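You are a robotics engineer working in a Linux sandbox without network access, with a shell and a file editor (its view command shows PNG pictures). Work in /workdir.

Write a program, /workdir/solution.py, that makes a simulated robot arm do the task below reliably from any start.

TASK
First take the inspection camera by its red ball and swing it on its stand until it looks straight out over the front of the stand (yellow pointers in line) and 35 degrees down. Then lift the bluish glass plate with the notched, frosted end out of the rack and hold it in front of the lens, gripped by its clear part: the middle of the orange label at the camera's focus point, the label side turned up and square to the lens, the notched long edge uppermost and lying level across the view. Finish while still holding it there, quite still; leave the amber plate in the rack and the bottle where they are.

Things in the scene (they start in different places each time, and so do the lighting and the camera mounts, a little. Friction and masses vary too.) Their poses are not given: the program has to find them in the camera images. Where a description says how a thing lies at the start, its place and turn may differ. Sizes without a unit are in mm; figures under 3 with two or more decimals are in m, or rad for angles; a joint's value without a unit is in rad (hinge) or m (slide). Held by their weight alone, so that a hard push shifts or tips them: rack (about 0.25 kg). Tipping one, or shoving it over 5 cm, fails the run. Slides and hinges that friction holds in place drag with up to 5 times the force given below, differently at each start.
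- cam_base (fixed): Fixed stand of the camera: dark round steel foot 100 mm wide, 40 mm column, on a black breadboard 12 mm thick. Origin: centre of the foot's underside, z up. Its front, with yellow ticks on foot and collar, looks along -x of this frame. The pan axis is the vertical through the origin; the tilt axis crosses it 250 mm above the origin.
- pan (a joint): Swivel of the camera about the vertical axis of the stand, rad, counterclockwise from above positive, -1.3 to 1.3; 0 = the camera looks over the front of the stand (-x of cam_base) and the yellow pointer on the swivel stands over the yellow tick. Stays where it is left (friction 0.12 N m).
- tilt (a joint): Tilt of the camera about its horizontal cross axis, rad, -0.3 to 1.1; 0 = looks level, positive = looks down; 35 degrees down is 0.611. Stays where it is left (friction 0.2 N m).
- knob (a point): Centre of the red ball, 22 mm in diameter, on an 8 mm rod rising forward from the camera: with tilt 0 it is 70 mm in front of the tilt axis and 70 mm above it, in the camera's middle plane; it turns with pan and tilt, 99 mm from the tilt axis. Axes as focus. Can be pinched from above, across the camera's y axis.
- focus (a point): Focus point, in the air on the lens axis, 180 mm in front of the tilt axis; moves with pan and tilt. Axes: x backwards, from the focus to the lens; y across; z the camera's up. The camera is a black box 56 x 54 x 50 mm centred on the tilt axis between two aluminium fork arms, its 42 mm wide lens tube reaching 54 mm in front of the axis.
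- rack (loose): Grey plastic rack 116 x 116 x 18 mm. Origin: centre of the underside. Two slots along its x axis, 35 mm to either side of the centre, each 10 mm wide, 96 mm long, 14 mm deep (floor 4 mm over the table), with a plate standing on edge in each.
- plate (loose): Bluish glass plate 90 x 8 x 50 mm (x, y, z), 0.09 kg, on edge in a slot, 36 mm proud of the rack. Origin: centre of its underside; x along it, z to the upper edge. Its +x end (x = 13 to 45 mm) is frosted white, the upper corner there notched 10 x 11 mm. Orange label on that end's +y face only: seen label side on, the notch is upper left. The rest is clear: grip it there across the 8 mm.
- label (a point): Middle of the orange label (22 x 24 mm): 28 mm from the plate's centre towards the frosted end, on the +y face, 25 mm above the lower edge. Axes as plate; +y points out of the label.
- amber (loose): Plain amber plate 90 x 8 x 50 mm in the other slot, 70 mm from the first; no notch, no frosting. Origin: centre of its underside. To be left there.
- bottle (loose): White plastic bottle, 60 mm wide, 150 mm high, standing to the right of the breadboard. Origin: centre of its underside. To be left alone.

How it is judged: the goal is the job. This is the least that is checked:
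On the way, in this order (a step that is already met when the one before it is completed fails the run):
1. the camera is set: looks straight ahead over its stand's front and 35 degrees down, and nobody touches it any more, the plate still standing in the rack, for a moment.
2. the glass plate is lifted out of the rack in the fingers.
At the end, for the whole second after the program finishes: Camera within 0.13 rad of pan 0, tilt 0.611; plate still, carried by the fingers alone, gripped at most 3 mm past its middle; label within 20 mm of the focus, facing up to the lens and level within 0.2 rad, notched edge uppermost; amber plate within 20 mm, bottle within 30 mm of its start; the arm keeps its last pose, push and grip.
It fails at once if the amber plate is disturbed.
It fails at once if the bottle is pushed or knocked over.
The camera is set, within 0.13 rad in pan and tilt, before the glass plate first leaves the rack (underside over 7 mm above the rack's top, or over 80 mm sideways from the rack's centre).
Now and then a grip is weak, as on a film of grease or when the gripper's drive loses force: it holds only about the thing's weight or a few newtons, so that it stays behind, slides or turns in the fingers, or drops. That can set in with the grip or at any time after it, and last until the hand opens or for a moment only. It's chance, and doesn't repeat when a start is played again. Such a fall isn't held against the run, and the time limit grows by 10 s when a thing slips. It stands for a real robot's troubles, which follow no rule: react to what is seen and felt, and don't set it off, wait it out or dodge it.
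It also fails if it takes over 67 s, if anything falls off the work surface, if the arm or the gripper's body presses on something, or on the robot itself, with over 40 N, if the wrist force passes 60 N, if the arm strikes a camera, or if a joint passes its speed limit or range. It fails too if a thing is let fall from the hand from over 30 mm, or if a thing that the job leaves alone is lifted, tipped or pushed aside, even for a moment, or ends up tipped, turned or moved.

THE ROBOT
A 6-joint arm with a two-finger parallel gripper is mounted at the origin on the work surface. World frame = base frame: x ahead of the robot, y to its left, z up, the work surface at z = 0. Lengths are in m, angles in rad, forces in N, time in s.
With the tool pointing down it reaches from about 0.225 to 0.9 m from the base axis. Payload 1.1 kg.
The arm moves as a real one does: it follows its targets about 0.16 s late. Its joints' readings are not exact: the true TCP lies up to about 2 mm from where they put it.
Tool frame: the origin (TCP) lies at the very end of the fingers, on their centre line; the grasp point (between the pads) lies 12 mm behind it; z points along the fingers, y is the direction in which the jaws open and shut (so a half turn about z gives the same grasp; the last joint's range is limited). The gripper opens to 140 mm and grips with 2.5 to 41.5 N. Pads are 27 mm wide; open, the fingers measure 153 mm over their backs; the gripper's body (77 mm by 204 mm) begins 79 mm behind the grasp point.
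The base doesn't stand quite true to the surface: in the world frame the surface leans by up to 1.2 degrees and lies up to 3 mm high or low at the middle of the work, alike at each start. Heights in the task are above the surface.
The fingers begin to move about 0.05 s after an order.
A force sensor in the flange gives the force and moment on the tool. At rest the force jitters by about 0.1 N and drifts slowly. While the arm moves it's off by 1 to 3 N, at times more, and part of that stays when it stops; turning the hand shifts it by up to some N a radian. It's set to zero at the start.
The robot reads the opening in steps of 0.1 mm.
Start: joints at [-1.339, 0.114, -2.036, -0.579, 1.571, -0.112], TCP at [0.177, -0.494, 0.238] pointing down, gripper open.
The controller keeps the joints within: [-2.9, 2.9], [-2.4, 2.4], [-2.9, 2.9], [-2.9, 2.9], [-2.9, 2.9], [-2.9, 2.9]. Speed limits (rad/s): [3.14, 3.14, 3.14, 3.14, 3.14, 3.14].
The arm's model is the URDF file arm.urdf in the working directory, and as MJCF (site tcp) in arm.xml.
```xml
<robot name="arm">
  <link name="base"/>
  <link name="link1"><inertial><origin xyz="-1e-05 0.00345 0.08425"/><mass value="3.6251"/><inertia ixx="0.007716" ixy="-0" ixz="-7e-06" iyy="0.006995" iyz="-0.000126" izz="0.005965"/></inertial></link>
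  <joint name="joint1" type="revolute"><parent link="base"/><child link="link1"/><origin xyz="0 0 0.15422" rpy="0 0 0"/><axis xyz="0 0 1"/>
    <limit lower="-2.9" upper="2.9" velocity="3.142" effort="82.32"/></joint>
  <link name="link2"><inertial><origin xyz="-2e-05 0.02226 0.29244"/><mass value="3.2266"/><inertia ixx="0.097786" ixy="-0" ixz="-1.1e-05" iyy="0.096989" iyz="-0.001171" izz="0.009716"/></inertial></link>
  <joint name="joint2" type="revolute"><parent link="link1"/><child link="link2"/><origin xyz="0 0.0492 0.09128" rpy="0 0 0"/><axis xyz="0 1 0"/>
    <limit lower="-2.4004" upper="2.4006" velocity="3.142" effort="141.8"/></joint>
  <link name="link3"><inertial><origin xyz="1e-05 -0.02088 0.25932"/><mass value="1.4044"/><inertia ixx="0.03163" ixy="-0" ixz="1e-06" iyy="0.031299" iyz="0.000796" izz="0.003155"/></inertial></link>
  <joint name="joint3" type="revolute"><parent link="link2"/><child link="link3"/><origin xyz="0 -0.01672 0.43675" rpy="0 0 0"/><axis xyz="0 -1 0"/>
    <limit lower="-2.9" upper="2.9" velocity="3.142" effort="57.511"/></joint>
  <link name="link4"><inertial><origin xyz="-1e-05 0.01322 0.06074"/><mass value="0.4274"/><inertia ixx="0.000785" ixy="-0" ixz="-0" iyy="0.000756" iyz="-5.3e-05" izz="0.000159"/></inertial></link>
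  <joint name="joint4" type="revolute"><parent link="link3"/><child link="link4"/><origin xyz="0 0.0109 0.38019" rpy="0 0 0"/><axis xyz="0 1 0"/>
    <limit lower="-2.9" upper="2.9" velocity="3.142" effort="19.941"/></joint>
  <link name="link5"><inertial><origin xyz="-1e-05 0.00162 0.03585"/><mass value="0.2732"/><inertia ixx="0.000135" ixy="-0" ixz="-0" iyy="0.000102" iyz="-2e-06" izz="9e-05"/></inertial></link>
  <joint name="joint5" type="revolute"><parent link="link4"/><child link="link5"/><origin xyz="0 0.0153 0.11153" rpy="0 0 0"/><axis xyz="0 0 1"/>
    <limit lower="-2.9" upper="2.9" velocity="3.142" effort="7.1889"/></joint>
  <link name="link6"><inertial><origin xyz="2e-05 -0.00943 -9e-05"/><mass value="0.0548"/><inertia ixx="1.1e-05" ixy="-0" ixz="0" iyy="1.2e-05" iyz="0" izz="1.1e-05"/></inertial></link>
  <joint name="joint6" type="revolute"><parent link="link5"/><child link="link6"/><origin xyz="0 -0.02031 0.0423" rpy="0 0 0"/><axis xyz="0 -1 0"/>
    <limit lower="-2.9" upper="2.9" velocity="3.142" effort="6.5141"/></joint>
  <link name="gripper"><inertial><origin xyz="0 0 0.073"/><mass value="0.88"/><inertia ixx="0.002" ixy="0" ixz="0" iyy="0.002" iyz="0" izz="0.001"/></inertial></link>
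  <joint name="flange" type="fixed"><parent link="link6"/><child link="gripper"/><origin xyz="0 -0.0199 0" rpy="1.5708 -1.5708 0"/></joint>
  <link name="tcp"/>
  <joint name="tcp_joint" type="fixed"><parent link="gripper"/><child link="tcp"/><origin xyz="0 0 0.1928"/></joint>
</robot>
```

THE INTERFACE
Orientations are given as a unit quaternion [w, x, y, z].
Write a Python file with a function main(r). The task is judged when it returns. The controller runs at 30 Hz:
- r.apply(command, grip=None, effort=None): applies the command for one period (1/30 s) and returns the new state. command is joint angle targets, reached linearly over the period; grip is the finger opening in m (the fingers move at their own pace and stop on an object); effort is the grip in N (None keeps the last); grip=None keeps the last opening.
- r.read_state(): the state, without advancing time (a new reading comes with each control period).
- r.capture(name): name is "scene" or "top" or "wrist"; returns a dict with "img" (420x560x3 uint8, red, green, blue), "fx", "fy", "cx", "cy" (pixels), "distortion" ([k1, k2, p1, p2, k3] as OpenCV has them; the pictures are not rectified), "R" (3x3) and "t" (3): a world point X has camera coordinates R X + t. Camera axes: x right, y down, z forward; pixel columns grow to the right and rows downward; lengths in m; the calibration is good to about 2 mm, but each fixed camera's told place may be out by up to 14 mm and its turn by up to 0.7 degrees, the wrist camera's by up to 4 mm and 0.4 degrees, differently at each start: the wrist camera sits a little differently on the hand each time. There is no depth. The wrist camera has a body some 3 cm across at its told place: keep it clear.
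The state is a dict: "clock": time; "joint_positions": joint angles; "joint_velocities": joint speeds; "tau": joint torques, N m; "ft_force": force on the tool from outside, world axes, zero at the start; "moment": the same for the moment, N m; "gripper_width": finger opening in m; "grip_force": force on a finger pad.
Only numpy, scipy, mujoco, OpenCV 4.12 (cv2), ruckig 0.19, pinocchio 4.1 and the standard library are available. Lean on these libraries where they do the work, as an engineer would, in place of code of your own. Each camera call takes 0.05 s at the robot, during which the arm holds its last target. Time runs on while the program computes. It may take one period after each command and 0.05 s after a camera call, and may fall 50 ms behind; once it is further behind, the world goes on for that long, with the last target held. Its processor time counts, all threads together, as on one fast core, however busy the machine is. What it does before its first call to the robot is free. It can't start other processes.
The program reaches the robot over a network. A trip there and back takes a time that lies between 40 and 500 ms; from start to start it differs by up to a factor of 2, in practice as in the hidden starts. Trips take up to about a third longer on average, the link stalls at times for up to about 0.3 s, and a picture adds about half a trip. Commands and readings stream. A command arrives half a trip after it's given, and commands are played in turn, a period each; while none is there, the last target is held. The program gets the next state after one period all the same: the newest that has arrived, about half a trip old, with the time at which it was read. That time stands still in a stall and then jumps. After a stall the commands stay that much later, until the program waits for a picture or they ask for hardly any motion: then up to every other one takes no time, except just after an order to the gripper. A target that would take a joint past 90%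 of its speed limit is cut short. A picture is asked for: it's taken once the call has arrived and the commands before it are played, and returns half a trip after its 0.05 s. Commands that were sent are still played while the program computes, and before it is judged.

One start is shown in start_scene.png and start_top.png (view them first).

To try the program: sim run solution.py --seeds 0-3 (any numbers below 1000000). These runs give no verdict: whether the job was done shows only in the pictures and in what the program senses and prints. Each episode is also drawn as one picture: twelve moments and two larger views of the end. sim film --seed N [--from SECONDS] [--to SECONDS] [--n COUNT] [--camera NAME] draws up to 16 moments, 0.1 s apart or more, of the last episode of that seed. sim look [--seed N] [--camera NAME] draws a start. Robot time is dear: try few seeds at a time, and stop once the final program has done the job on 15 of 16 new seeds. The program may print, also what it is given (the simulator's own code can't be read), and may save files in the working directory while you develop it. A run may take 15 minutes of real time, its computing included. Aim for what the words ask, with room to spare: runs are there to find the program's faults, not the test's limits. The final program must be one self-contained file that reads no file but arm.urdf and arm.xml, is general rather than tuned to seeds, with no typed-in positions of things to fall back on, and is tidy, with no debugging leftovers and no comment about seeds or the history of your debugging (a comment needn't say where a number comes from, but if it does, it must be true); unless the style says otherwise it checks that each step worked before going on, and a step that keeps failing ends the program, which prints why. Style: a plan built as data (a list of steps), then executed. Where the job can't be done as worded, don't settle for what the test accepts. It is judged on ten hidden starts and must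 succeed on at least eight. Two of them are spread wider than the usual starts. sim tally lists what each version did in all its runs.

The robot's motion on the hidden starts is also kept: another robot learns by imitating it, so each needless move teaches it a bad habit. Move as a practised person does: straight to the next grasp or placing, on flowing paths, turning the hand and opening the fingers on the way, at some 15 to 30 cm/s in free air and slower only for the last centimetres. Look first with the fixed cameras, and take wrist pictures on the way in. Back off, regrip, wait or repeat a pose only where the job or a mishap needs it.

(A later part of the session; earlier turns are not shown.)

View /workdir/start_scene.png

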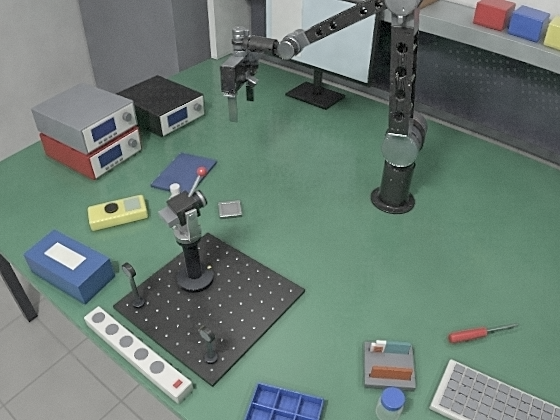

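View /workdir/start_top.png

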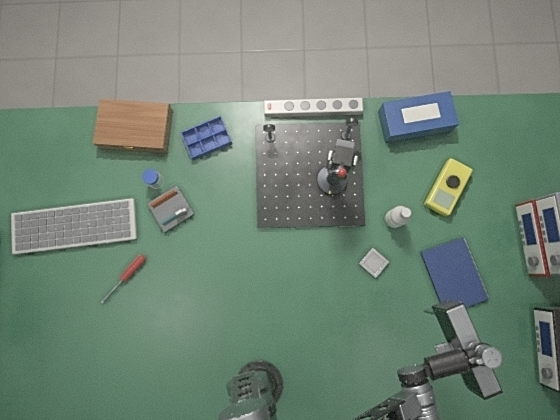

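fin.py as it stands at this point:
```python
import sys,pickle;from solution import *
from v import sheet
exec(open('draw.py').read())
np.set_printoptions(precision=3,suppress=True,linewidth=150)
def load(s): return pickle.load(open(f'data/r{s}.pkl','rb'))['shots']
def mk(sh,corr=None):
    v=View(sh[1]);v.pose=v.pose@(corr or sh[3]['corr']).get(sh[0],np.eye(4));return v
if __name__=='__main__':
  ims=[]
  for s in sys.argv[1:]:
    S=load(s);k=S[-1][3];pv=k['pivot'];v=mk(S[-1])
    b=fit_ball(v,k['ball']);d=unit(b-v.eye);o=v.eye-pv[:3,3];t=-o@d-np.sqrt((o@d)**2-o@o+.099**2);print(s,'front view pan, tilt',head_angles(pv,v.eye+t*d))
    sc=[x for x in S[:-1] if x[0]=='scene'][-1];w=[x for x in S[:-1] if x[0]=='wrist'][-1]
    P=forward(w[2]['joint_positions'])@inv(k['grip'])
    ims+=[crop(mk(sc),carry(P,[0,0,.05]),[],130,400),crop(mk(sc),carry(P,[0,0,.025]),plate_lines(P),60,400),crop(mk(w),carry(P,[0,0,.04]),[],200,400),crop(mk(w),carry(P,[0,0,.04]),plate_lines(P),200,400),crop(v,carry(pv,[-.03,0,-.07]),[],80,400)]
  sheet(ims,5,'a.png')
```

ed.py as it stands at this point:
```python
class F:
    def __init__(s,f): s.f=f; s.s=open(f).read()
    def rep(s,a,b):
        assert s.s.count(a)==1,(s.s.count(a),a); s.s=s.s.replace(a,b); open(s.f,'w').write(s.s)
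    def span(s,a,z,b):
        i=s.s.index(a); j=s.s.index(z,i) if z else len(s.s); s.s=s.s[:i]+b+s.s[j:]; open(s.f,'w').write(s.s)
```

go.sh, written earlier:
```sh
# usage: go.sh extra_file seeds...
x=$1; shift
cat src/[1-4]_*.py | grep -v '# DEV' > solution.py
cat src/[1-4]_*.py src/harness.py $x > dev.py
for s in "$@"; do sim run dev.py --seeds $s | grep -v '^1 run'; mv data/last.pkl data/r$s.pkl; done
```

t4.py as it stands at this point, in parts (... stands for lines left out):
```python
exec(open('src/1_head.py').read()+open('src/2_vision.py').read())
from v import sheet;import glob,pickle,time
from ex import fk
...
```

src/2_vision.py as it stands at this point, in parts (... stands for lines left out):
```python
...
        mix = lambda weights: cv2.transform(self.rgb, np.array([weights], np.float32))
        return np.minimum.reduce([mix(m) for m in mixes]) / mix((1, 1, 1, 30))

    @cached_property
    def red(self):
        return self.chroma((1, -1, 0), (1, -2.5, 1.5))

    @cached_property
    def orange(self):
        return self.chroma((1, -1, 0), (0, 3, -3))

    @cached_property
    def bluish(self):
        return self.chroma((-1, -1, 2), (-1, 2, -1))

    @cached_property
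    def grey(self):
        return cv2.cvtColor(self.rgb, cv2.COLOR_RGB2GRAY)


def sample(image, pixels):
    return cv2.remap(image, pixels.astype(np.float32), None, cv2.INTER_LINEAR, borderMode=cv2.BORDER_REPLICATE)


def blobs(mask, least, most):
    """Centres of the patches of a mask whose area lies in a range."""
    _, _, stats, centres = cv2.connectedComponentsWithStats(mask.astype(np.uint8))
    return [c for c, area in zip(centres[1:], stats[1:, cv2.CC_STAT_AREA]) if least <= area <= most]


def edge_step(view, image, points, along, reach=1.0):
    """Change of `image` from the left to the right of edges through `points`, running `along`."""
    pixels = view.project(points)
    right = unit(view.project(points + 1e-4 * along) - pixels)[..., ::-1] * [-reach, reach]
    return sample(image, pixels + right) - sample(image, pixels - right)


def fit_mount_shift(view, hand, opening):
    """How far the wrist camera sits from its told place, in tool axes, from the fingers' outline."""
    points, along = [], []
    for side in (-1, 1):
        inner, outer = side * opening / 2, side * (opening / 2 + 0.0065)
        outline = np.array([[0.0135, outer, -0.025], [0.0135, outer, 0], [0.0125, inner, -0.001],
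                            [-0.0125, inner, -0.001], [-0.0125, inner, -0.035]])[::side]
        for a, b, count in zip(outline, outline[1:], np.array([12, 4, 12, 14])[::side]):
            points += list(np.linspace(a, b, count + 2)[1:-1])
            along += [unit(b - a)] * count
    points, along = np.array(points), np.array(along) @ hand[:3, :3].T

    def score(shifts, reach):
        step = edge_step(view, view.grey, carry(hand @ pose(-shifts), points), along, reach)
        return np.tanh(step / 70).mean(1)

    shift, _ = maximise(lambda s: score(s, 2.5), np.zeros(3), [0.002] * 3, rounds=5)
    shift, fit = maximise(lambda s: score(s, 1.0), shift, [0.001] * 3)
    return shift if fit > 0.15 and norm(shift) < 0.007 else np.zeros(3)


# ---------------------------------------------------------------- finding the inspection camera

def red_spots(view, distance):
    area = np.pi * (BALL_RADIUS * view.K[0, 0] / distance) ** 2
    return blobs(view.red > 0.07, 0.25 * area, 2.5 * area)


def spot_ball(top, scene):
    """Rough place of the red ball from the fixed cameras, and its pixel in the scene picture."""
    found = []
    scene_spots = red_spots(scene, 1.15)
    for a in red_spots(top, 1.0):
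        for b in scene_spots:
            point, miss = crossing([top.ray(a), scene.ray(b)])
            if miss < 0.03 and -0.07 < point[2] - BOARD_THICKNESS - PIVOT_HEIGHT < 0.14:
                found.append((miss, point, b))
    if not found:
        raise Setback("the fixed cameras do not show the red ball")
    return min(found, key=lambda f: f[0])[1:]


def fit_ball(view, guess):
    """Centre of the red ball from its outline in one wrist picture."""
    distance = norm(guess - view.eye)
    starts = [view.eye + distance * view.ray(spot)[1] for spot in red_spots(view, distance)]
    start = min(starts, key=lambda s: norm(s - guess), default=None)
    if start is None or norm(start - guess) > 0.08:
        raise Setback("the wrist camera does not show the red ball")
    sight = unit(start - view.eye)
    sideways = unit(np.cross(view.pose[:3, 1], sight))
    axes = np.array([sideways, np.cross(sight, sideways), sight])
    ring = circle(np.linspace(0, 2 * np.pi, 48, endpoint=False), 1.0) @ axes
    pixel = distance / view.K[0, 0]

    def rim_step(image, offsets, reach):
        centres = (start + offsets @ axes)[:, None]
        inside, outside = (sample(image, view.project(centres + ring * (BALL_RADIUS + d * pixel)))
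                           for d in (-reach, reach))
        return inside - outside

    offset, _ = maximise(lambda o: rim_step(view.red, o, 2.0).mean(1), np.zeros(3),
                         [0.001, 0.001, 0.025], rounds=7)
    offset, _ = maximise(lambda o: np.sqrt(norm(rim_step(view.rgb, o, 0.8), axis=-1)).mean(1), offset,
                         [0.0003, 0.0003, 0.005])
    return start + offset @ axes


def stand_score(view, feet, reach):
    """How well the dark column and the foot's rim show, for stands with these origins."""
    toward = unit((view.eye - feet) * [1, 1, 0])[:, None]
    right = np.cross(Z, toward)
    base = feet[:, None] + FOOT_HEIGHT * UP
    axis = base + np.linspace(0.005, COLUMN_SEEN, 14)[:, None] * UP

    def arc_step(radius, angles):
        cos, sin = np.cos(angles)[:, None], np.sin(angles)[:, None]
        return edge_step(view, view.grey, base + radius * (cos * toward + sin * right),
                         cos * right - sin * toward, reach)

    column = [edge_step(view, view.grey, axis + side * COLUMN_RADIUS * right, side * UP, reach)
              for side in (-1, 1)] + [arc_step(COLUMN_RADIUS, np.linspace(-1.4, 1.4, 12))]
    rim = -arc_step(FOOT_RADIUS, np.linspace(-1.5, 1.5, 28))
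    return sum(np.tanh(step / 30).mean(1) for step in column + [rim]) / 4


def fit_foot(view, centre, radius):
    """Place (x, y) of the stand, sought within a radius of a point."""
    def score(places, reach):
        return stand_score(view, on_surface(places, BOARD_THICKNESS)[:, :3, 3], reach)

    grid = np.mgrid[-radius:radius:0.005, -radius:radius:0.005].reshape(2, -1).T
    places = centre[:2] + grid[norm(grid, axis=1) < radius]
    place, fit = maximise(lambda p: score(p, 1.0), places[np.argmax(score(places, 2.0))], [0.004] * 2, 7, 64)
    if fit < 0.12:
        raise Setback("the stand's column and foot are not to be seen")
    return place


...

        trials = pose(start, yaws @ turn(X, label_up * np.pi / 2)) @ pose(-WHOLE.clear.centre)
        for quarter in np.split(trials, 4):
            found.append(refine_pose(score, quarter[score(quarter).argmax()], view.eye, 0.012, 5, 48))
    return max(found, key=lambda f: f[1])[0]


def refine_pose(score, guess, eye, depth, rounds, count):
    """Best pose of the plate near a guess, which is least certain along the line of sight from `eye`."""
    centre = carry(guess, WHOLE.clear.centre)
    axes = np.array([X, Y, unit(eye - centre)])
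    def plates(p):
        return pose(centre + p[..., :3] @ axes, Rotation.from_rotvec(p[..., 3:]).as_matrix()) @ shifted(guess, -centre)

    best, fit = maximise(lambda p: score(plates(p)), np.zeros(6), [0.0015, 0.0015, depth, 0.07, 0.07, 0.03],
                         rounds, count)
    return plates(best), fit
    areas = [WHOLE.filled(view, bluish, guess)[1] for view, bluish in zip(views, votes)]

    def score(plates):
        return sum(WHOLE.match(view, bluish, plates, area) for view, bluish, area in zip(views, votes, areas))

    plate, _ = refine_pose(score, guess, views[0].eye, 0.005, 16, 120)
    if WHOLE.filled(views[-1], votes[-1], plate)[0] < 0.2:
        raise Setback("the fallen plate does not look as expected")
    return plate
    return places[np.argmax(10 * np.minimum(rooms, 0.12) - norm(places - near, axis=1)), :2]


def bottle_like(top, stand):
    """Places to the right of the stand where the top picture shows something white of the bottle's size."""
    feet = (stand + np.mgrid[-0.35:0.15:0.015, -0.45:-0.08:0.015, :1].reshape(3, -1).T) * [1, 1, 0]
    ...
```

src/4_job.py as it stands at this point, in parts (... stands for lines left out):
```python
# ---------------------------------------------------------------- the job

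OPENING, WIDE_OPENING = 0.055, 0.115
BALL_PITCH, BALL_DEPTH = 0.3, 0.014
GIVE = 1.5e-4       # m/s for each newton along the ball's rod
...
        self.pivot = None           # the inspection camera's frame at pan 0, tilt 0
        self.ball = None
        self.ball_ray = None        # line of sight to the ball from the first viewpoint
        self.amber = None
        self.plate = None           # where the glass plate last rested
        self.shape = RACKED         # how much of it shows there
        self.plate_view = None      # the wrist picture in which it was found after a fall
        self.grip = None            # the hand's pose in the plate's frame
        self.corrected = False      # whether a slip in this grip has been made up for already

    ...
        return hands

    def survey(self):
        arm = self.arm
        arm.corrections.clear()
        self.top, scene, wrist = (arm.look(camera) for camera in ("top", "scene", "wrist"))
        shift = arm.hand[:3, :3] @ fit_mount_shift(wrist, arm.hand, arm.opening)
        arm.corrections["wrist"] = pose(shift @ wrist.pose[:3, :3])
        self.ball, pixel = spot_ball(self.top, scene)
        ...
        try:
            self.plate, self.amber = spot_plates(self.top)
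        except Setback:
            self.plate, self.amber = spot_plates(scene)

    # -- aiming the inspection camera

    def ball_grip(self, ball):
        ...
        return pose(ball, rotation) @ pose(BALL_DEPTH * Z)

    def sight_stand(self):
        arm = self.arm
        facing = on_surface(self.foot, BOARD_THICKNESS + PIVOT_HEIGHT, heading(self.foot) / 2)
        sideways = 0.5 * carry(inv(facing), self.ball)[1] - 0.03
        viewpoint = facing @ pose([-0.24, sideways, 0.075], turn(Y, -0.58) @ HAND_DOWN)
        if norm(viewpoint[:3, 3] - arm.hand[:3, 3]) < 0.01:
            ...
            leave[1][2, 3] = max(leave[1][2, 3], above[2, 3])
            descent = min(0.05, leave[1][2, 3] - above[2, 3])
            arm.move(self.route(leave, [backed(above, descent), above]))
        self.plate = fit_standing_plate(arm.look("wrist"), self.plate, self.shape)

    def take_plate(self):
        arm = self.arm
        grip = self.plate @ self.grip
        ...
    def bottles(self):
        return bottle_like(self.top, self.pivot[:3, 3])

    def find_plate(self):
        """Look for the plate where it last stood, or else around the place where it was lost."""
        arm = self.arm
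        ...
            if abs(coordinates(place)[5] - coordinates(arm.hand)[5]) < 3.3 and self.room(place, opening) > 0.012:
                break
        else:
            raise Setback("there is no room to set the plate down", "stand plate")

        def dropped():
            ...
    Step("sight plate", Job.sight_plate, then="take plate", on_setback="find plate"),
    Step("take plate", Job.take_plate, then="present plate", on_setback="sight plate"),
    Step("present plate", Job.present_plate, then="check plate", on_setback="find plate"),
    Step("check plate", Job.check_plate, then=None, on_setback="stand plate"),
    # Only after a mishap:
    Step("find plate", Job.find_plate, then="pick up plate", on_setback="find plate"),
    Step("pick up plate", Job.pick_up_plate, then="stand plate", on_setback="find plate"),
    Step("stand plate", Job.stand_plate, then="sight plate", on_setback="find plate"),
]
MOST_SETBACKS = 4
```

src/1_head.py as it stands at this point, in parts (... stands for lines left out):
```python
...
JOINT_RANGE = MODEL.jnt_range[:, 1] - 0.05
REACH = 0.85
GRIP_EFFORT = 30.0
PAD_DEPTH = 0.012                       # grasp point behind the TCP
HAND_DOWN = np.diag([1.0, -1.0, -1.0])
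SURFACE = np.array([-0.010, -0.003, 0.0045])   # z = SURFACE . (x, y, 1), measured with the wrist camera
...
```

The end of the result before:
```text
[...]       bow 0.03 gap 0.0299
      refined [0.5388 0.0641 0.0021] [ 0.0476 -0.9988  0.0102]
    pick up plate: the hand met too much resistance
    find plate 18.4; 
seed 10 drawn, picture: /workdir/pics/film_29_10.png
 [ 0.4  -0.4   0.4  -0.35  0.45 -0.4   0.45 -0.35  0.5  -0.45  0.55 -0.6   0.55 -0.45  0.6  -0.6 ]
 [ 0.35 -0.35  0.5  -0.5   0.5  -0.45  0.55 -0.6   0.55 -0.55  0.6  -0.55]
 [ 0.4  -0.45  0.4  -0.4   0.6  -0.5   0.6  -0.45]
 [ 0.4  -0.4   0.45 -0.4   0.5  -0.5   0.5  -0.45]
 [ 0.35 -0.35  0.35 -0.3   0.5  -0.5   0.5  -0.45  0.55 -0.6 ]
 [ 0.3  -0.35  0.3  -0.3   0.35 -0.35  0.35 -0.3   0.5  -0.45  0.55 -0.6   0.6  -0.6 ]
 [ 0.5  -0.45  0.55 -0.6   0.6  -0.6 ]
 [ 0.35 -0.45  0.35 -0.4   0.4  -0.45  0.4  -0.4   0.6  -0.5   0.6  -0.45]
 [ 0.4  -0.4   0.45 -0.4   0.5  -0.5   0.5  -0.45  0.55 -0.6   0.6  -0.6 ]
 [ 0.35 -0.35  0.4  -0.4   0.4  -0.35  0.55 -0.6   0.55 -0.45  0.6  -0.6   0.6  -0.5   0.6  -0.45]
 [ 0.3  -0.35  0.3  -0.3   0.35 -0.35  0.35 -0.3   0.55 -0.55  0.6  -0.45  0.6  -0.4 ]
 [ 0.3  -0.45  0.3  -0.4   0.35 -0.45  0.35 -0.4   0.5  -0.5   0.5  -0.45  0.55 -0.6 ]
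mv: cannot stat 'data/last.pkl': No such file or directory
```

View /workdir/pics/film_29_10.png

```bash
cd /workdir; cat > t7.py <<'E'
from fin import *
ims=[]
for s in sys.argv[1:]:
    S=load(s);P=S[-1][3]['plate']
    for sh in [x for x in S if x[0]=='wrist'][-2:]:
        v=mk(sh);ims+=[crop(v,carry(P,[0,0,.025]),[],420,450),crop(v,carry(P,[0,0,.025]),plate_lines(P),160,450)]
sheet(ims,4,'a.png')
E
python t7.py 4 9; cp data/r4.pkl data/r904.pkl; cp data/r9.pkl data/r909.pkl
```

View /workdir/a.png

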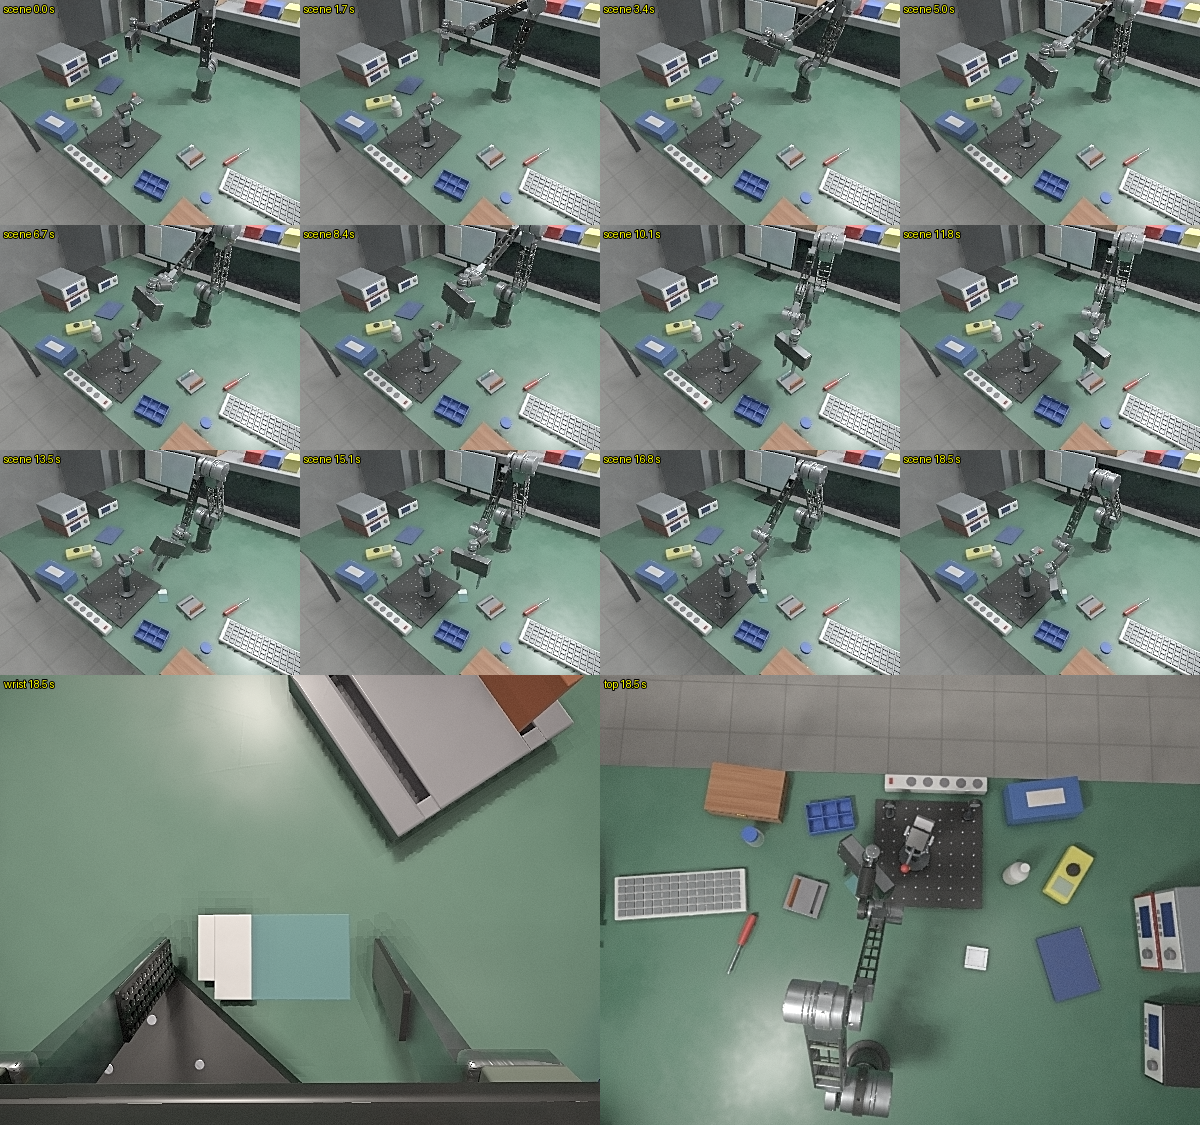

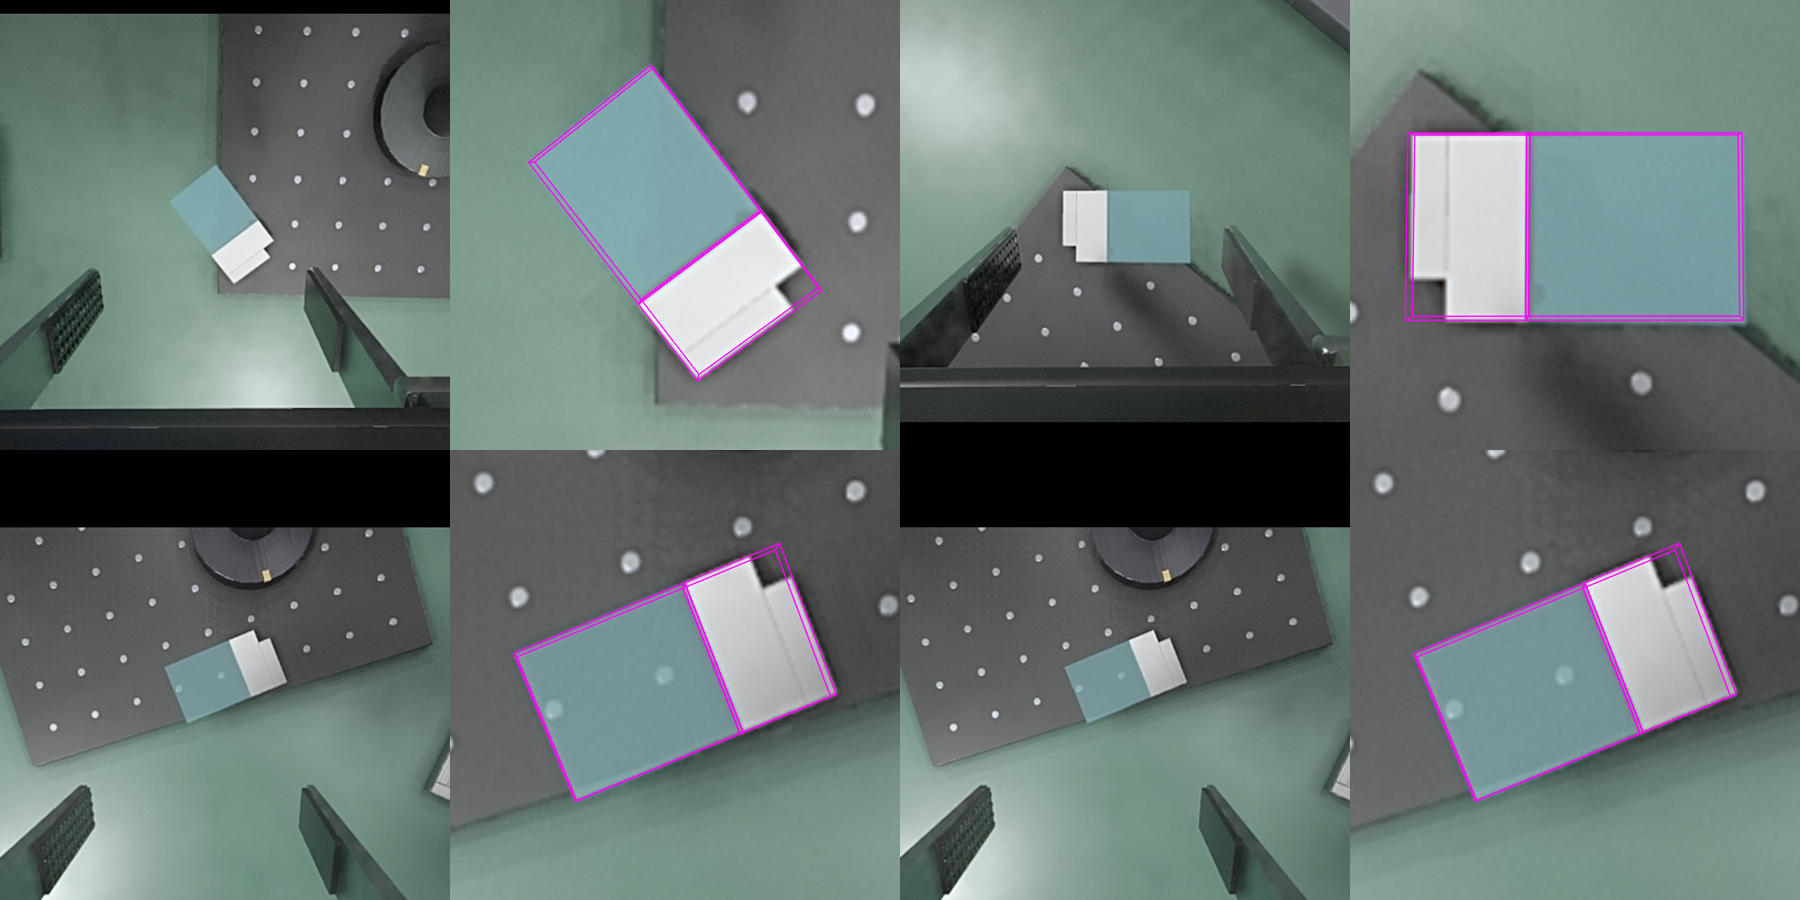

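```bash
cd /workdir; python - <<'E'
from ed import F
f=F('src/2_vision.py')
f.rep('''        return sum(WHOLE.match(view, bluish, plates, area) for view, bluish, area in zip(views, votes, areas))
''','''        return np.mean([WHOLE.match(view, bluish, plates, area) for view, bluish, area in zip(views, votes, areas)], 0)
''')
f.rep('''    plate, _ = refine_pose(score, guess, views[0].eye, 0.005, 16, 120)
''','''    plate, fit = refine_pose(score, guess, views[0].eye, 0.005, 0.07, 16, 120)
    # Lying squarely on the surface or on the breadboard is likelier than lying aslant.
    axis = np.argmax(abs(plate[2, :3]))
    levelling = Rotation.align_vectors(UP, plate[:3, axis] * np.sign(plate[2, axis]))[0].as_matrix()
    centre = carry(plate, WHOLE.clear.centre)
    found = [(plate, fit - 0.08)]
    for support in (0, BOARD_THICKNESS):
        z = on_surface(centre[:2], support + (HEIGHT if axis == 2 else THICKNESS) / 2)[2, 3]
        square = pose(views[0].at_height(views[0].project(centre), z), levelling @ plate[:3, :3])
        if abs(z - centre[2]) < 0.007:
            found.append(refine_pose(score, square @ pose(-WHOLE.clear.centre), views[0].eye, 2e-4, 1e-4, 8, 64))
    plate, _ = max(found, key=lambda f: f[1])
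''')
f.rep('def refine_pose(score, guess, eye, depth, rounds, count)','def refine_pose(score, guess, eye, depth, slant, rounds, count)')
f.rep('depth, 0.07, 0.07, 0.03]','depth, slant, slant, 0.03]')
f.rep('view.eye, 0.012, 5, 48','view.eye, 0.012, 0.05, 5, 48')
f.rep('''    """Best pose of the plate near a guess, which is least certain along the line of sight from `eye`."""''','''    """Best pose of the plate near a guess that is uncertain by `depth` as seen from `eye`, and by `slant`."""''')
f.rep('def bottle_like','''def ground_height(view, points):
    """Height of what lies under some points: dark grey is the breadboard, the rest the surface."""
    red, green, blue = sample(view.rgb, view.project(points[None]))[0].T
    board = (green - (red + blue) / 2 < 0.07 * green) & (green < 150)
    return on_surface(points[:, :2], BOARD_THICKNESS * board)[:, 2, 3]


def bottle_like''')
f=F('src/4_job.py')
f.rep('        self.plate_view = None      # the wrist picture in which it was found after a fall\n','        self.plate_views = []       # wrist pictures of it where it has fallen\n')
f.rep('OPENING, WIDE_OPENING = 0.055, 0.115','OPENING, WIDE_OPENING = 0.055, 0.110')
f.span('    def room(','# ------','''    @cached_property
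    def loose_spheres(self):
        """The rack, the amber plate and the bottle as spheres to keep clear of."""
        rack = carry(self.rack, list(product(*[np.linspace(-0.05, 0.05, 5)] * 2, [0])))
        amber = carry(self.amber, list(product([-0.04, -0.013, 0.013, 0.04], [0], [0.04])))
        bottles = [foot + z * Z for foot in bottle_like(self.top, self.pivot[:3, 3]) for z in (0.03, 0.07, 0.12)]
        return np.array([(*point, radius) for points, radius in ((rack, 0.016), (amber, 0.02), (bottles, 0.035))
                         for point in points])

    def room(self, hand, opening):
        """Clearance of a low pose of the hand and of the way in to it; negative if it can't be taken."""
        q = self.arm.q
        try:
            for share in (0.2, 0.4, 0.6, 0.8, 1.0):
                q = inverse(between(self.arm.hand, hand, share), q)
        except Setback:
            return -1.0
        forearm = DATA.body("link4").xpos[2] - 0.05
        corners = [centre + half * signs for centre, half in list(zip(*hand_boxes(opening)))[:-2]
                   for signs in product([-1, 1], repeat=3)]
        spheres = np.vstack([self.stand_spheres, self.loose_spheres])
        return min(forearm, carry(hand, corners)[:, 2].min() - BOARD_THICKNESS,
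                   gaps(np.array([hand, backed(hand, 0.05)]), spheres, opening).min())

    def find_plate(self):
        """Look for the plate where it last stood, or else around the place where it was lost."""
        arm = self.arm
        lost = on_surface(arm.actual[:2, 3], THICKNESS)[:3, 3]
        if arm.opening < OPENING - 0.015 or not arm.weak:
            arm.release(max(OPENING, arm.opening + 0.02))
        if norm(lost[:2] - self.plate[:2, 3]) < 0.05 and self.plate[2, 2] > 0.9 and arm.hand[2, 3] > 0.07:
            with suppress(Setback):
                plate = fit_standing_plate(arm.look("wrist"), self.plate, self.shape)
                if norm(plate[:3, 3] - self.plate[:3, 3]) < 0.008:
                    self.plate = plate
                    return "take plate"
        for camera in ("scene", "top"):
            with suppress(Setback):
                lost, _ = bluish_patch(arm.look(camera), lost, 0.3)
                break
        facing = pose(lost, turn(Z, heading(lost)))
        viewpoints = [facing @ pose([-back, 0, 0.11], turn(Y, -3 * back) @ HAND_DOWN) for back in (0.03, 0.08, 0.13)]
        viewpoint = max(viewpoints, key=lambda hand: min(0.025, self.room(hand, WIDE_OPENING)))
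        rise = max(viewpoint[2, 3] - arm.hand[2, 3], 0)
        arm.move(self.route([backed(arm.hand, rise / 2)], [viewpoint]))
        arm.release(WIDE_OPENING)
        self.plate_views = [arm.look("wrist")]
        self.plate = refine_fallen_plate(self.plate_views, fit_fallen_plate(self.plate_views[0], lost))
        print('  fallen', self.plate[:3, 3], self.plate[2, :3])  # DEV
        if self.plate[2, 2] > 0.9:
            racked = norm(self.plate[:2, 3] - self.rack[:2, 3]) < 0.05
            self.shape = RACKED if racked else WHOLE
            self.plate = pose(self.plate[:3, 3], LEAN @ turn(Z, heading(self.plate[:, 0])))
            return "sight plate"

    def lying_grip(self, toward, lean, spin):
        """Grip across the lying plate, the hand leaning `toward` one of its sides, and the plate's width there."""
        face = np.sign(self.plate[2, 1]) * Y
        fingers = -np.cos(lean) * face - np.sin(lean) * toward
        across = np.sin(lean) * face - np.cos(lean) * toward
        lowest_corner = HEIGHT / 2 * Z + 0.008 * toward - (THICKNESS / 2 - 0.001) * face
        rotation = np.c_[across, np.cross(fingers, across), fingers] @ turn(Z, spin)
        return pose(lowest_corner + PAD_WIDTH / 2 * across, rotation), LENGTH if toward[2] else HEIGHT

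    def pick_up_plate(self):
        """Take the lying plate so that it can be stood up or, if there is no room for that, moved."""
        arm = self.arm
        ways = [(Z, 0.7), (Z, 0.55), *((side, lean) for lean in (0.1, 0.4, 0.65) for side in (-Z, X, -X, Z))]
        for (toward, lean), spin in product(ways, (0, np.pi)):
            self.grip, width = self.lying_grip(toward, lean, spin)
            hand, opening = self.plate @ self.grip, width + 0.02
            tips = carry(hand, list(product([-0.02, 0, 0.02], np.outer([-1, 1], [0.002, 0.012] + np.r_[opening / 2]).flat, [0])))
            lowest = tips[:, 2].min() + 0.007 * np.sin(lean)
            ground = max((ground_height(view, tips * [1, 1, 0] + BOARD_THICKNESS * Z).max()
                          for view in self.plate_views), default=lowest)
            if ground < lowest + 0.004 + width * abs(hand[2, 1]) and self.room(hand, opening) > 0.008:
                break
        else:
            raise Setback("there is no room for the hand where the plate lies")
        print('  way', toward, lean, spin)  # DEV
        above = backed(hand, 0.05)
        leave = [backed(arm.hand, 0.06)] if arm.hand[2, 3] < 0.05 else []
        arm.move(self.route(leave, [shifted(above, 0.03 * Z), above]), opening=opening)
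        arm.settle(0.003)
        self.plate = refine_fallen_plate([*self.plate_views, arm.look("wrist")], self.plate)
        print('  refined', self.plate[:3, 3], self.plate[2, :3])  # DEV
        hand = self.plate @ self.grip
        arm.move(curve(arm.hand, shifted(hand, 0.016 * Z)), NEAR_SPEED, 0.2)
        self.touch_down(hand)
        arm.grip(width)

    def touch_down(self, hand):
        """Lower the hand slowly to a pose, or until it meets something."""
        arm = self.arm
        try:
            arm.move(curve(arm.hand, hand), 0.02, 0.15, trouble=arm.resistance(7))
        except Setback:
            arm.move(curve(arm.hand, arm.actual), NEAR_SPEED, 0.1)
        arm.settle(0.001)

    def set_down_plate(self):
        """Put the plate on bare surface to grip it anew: on its lower edge if the grip allows, else lying."""
        arm = self.arm
        width = arm.opening
        opening = max(OPENING, width + 0.02)
        held = arm.hand @ inv(self.grip)
        spot = bare_spot(self.top, arm.hand[:3, 3] * [1, 1, 0])
        yaws = heading(held[:, 0]) + np.array(sorted(np.arange(-3, 3.1, 0.5), key=abs))
        # A lying plate is put with its length towards the robot, so that the hand can lean sideways to stand it up.
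        radial = np.array(sorted(heading(spot) + np.array([0, np.pi]), key=lambda yaw: abs(wrap(yaw - yaws[0]))))
        lying = pose(THICKNESS / 2 * Z, turn(X, np.copysign(np.pi / 2, held[2, 1]))) @ pose(-HEIGHT / 2 * Z)
        rests = [*on_surface(spot, 0.0, yaws), *on_surface(spot, 0.0, radial) @ lying]
        plate = next((rest for rest in rests
                      if (rest @ self.grip)[2, 2] < -0.3 and self.room(rest @ self.grip, opening) > 0.008), None)
        if plate is None:
            raise Setback("there is no room to set the plate down", "set down plate")
        place = plate @ self.grip
        raised = shifted(arm.hand, np.clip(0.09 - arm.hand[2, 3], 0, 0.06) * Z)
        arm.move(self.route([raised], [shifted(place, 0.08 * Z), shifted(place, 0.01 * Z)]), 0.2, 0.5,
                 trouble=lambda: arm.opening < width - 0.004 and "the plate slipped out")
        self.touch_down(shifted(place, -0.001 * Z))
        arm.release(opening)
        self.plate, self.shape, self.plate_views = plate, WHOLE, []
        if plate[2, 2] < 0.9:
            return "pick up plate"


''')
f.s=f.s.replace('"stand plate"','"set down plate"').replace('Job.stand_plate','Job.set_down_plate')
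f.rep('        self.amber = None\n','        self.rack = None            # midway between the two slots\n        self.amber = None\n')
f.rep('''            self.plate, self.amber = spot_plates(scene)
''','''            self.plate, self.amber = spot_plates(scene)
        self.rack = (self.plate + self.amber) / 2
''')
f.rep('''        self.plate = fit_standing_plate(arm.look("wrist"), self.plate, self.shape)

''','''        rough, self.plate = self.plate, fit_standing_plate(arm.look("wrist"), self.plate, self.shape)
        if self.shape is RACKED:
            self.rack, self.amber = (shifted(T, (self.plate - rough)[:3, 3]) for T in (self.rack, self.amber))

''')
f.rep('''        arm = self.arm
        grip = self.plate @ self.grip
''','''        arm = self.arm
        self.grip = min(PLATE_GRIPS, key=lambda grip: angle_between(self.plate @ grip, arm.hand))
        grip = self.plate @ self.grip
''')
f.rep('''            tips = carry(hand, list(product([-0.02, 0, 0.02], np.outer([-1, 1], [0.002, 0.012] + np.r_[opening / 2]).flat, [0])))
            lowest = tips[:, 2].min() + 0.007 * np.sin(lean)
            ground = max((ground_height(view, tips * [1, 1, 0] + BOARD_THICKNESS * Z).max()
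                          for view in self.plate_views), default=lowest)
            if ground < lowest + 0.004 + width * abs(hand[2, 1]) and self.room(hand, opening) > 0.008:
''','''            if self.fingers_land(hand, opening) and self.room(hand, opening) > 0.008:
''')
f.rep('    def find_plate(self):','''    def fingers_land(self, hand, opening):
        """Whether both fingertips get down to this pose without meeting the breadboard."""
        for view, side in product(self.plate_views, (-1, 1)):
            inner, outer = side * opening / 2, side * (opening / 2 + 0.011)
            around = carry(hand, list(product([-0.018, 0, 0.018], [inner, outer], [0, -0.012])))
            around[:, 2] = BOARD_THICKNESS
            tip = carry(hand, [[-PAD_WIDTH / 2, inner, 0], [PAD_WIDTH / 2, inner, 0]])
            if ground_height(view, around).max() > tip[:, 2].min() + 0.005:
                return False
        return True

    def find_plate(self):''')
F('src/1_head.py').rep('PAD_DEPTH = ','PAD_WIDTH = 0.027\nPAD_DEPTH = ')
E
bash go.sh h_drop.py 4 9 10
```

```text
seed 4: ran (48.49 s, 0.81 s of it while the program computed)
  peaks (forces smoothed over 0.04 s; joint_speed as a share of its limit): {'wrist_N': 23.54, 'joint_speed': 0.66}
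  printed:
    survey 0.0; sight stand 0.6;   foot guess err [-0.0054 -0.0033] [0.6032]
    sight ball 2.7;   miss 0.0001 excess -0.0003 angles [-0.5848 -0.0452] yaw -0.24
    pinch ball 4.2; swing camera 5.3;   short [0.0185 0.0579] [-4.5911  5.2385 13.261 ]
      short [-0.0018 -0.0038] [-5.0354  4.7791 12.4133]
    check camera 7.6;   wrist [0.0008 0.6385] scene [0.0053 0.6036]
    sight plate 8.0;   bow 0 gap 0.0149
    take plate 10.4; present plate 11.8;   bow 0 gap 0.0106
    INJECT drop 0.12
    present plate: the plate slipped out
    find plate 14.3;   bow 0 gap 0.0155
      fallen [0.5488 0.0172 0.015 ] [ 0.0097 -0.9999 -0.0036]
    pick up plate 16.8;   way [-0. -0. -1.] 0.1 0
      bow 0 gap 0.0409
      refined [0.5491 0.0174 0.0152] [ 0.0095 -0.9999 -0.0039]
    set down plate 20.3;   bow 0 gap 0.0515
    set down plate: the plate slipped out
    find plate 20.9;   bow 0 gap 0.0431
      fallen [0.5482 0.0169 0.0151] [ 0.0097 -0.9999 -0.0036]
    pick up plate 23.1;   way [-0. -0. -1.] 0.1 0
      bow 0 gap 0.0405
      refined [0.5485 0.0171 0.0152] [ 0.0096 -0.9999 -0.0036]
    set down plate 26.5;   bow 0 gap 0.0517
    pick up plate 29.5;   way [0. 0. 1.] 0.7 0
      bow 0 gap 0.0695
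      refined [0.4203 0.1338 0.0033] [ 0.0106 -0.9999  0.0008]
    set down plate 34.4;   bow 0 gap 0.1062
    sight plate 37.5;   bow 0 gap 0.1719
    take plate 39.5; present plate 41.0;   bow 0 gap 0.0106
    present plate: the grip went weak
    sight plate 41.8; take plate 43.0; present plate 44.4;   bow 0 gap 0.0106
    check plate 46.6;   pads [-0.0075  0.0001  0.0337] off 0.0007 askew 0.004
    Done: the label is seen 1 mm from the focus, 0.00 rad from square.
seed 4 drawn, picture: /workdir/pics/film_30_4.png
seed 9: stopped at 29.05 s: the force at the wrist passed 60 N (29.05 s, 0.39 s of it while the program computed)
  peaks (forces smoothed over 0.04 s; joint_speed as a share of its limit): {'wrist_N': 61.39, 'joint_speed': 0.61}
  printed:
    survey 0.0; sight stand 0.7;   foot guess err [0.0098 0.0022] [0.5106]
    sight ball 2.7;   miss 0.0003 excess 0.0025 angles [0.3772 0.2687] yaw -0.04
    pinch ball 3.9; swing camera 5.1;   short [-0.0451  0.0375] [-4.8132 -8.1714  9.6068]
      short [0.0013 0.0016] [-4.8034 -8.2143  8.7609]
    check camera 7.2;   wrist [-0.0028  0.6344] scene [0.0067 0.6108]
    sight plate 7.8;   bow 0 gap 0.0122
    take plate 10.8; present plate 12.3;   bow 0 gap 0.0106
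    INJECT drop 0.0
    check plate 15.6; check plate: the plate slipped out
    find plate 16.1;   bow 0 gap 0.0096
      fallen [ 0.4992 -0.1884  0.0167] [ 0.0015 -0.9999 -0.0102]
    pick up plate 18.9;   way [-0. -0. -1.] 0.4 0
      bow 0 gap 0.0089
      refined [ 0.4994 -0.1879  0.0163] [ 0.0012 -0.9999 -0.0101]
    set down plate 22.5;   tight [np.float64(-0.0106), np.float64(-0.0045), np.float64(0.0008), np.float64(0.0056), np.float64(0.0091)] 0.009119222994992977
    pick up plate 26.2;   way [-0. -0. -1.] 0.1 0
      bow 0 gap 0.06
      refined [ 0.3899 -0.1587  0.0037] [ 0.059  -0.9854 -0.1594]
seed 9 drawn, picture: /workdir/pics/film_31_9.png
seed 10: ran (35.26 s, 0.51 s of it while the program computed)
  peaks (forces smoothed over 0.04 s; joint_speed as a share of its limit): {'wrist_N': 28.92, 'joint_speed': 0.68}
  printed:
    survey 0.0; sight stand 0.5;   foot guess err [-0.0015  0.0012] [0.6078]
    sight ball 2.9;   miss 0.0003 excess 0.0009 angles [ 0.0369 -0.0749] yaw -0.36
    pinch ball 4.0; swing camera 5.1;   short [-0.0193  0.0537] [-11.2496   1.1804  15.1969]
      short [-0.001  -0.0009] [-9.1356  0.3182 13.0086]
    check camera 7.2;   wrist [0.0001 0.579 ] scene [0.0037 0.5646]
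    sight plate 7.6;   bow 0 gap 0.0145
    take plate 9.7; present plate 11.1;   bow 0 gap 0.0106
    INJECT drop 0.11
    present plate: the plate slipped out
    find plate 12.8;   bow 0 gap 0.0167
      fallen [ 0.5378  0.0638 -0.0004] [ 0.1136 -0.9935  0.0057]
    pick up plate 15.2;   way [1. 0. 0.] 0.1 0
      bow 0 gap 0.0361
      refined [0.5389 0.0641 0.0026] [ 0.0098 -0.9999 -0.0042]
    set down plate 18.4;   bow 0 gap 0.0495
    pick up plate 21.2;   way [0. 0. 1.] 0.7 0
      bow 0 gap 0.0848
      refined [0.3922 0.0856 0.004 ] [ 0.0101 -0.9999  0.0014]
    set down plate 25.0;   bow 0 gap 0.0999
    sight plate 28.1;   bow 0 gap 0.1242
    take plate 29.9; present plate 31.3;   bow 0 gap 0.0106
    check plate 33.4;   pads [-0.0086  0.0004  0.0356] off 0.0016 askew 0.002
    Done: the label is seen 2 mm from the focus, 0.00 rad from square.
seed 10 drawn, picture: /workdir/pics/film_32_10.png
mv: cannot stat 'data/last.pkl': No such file or directory
```

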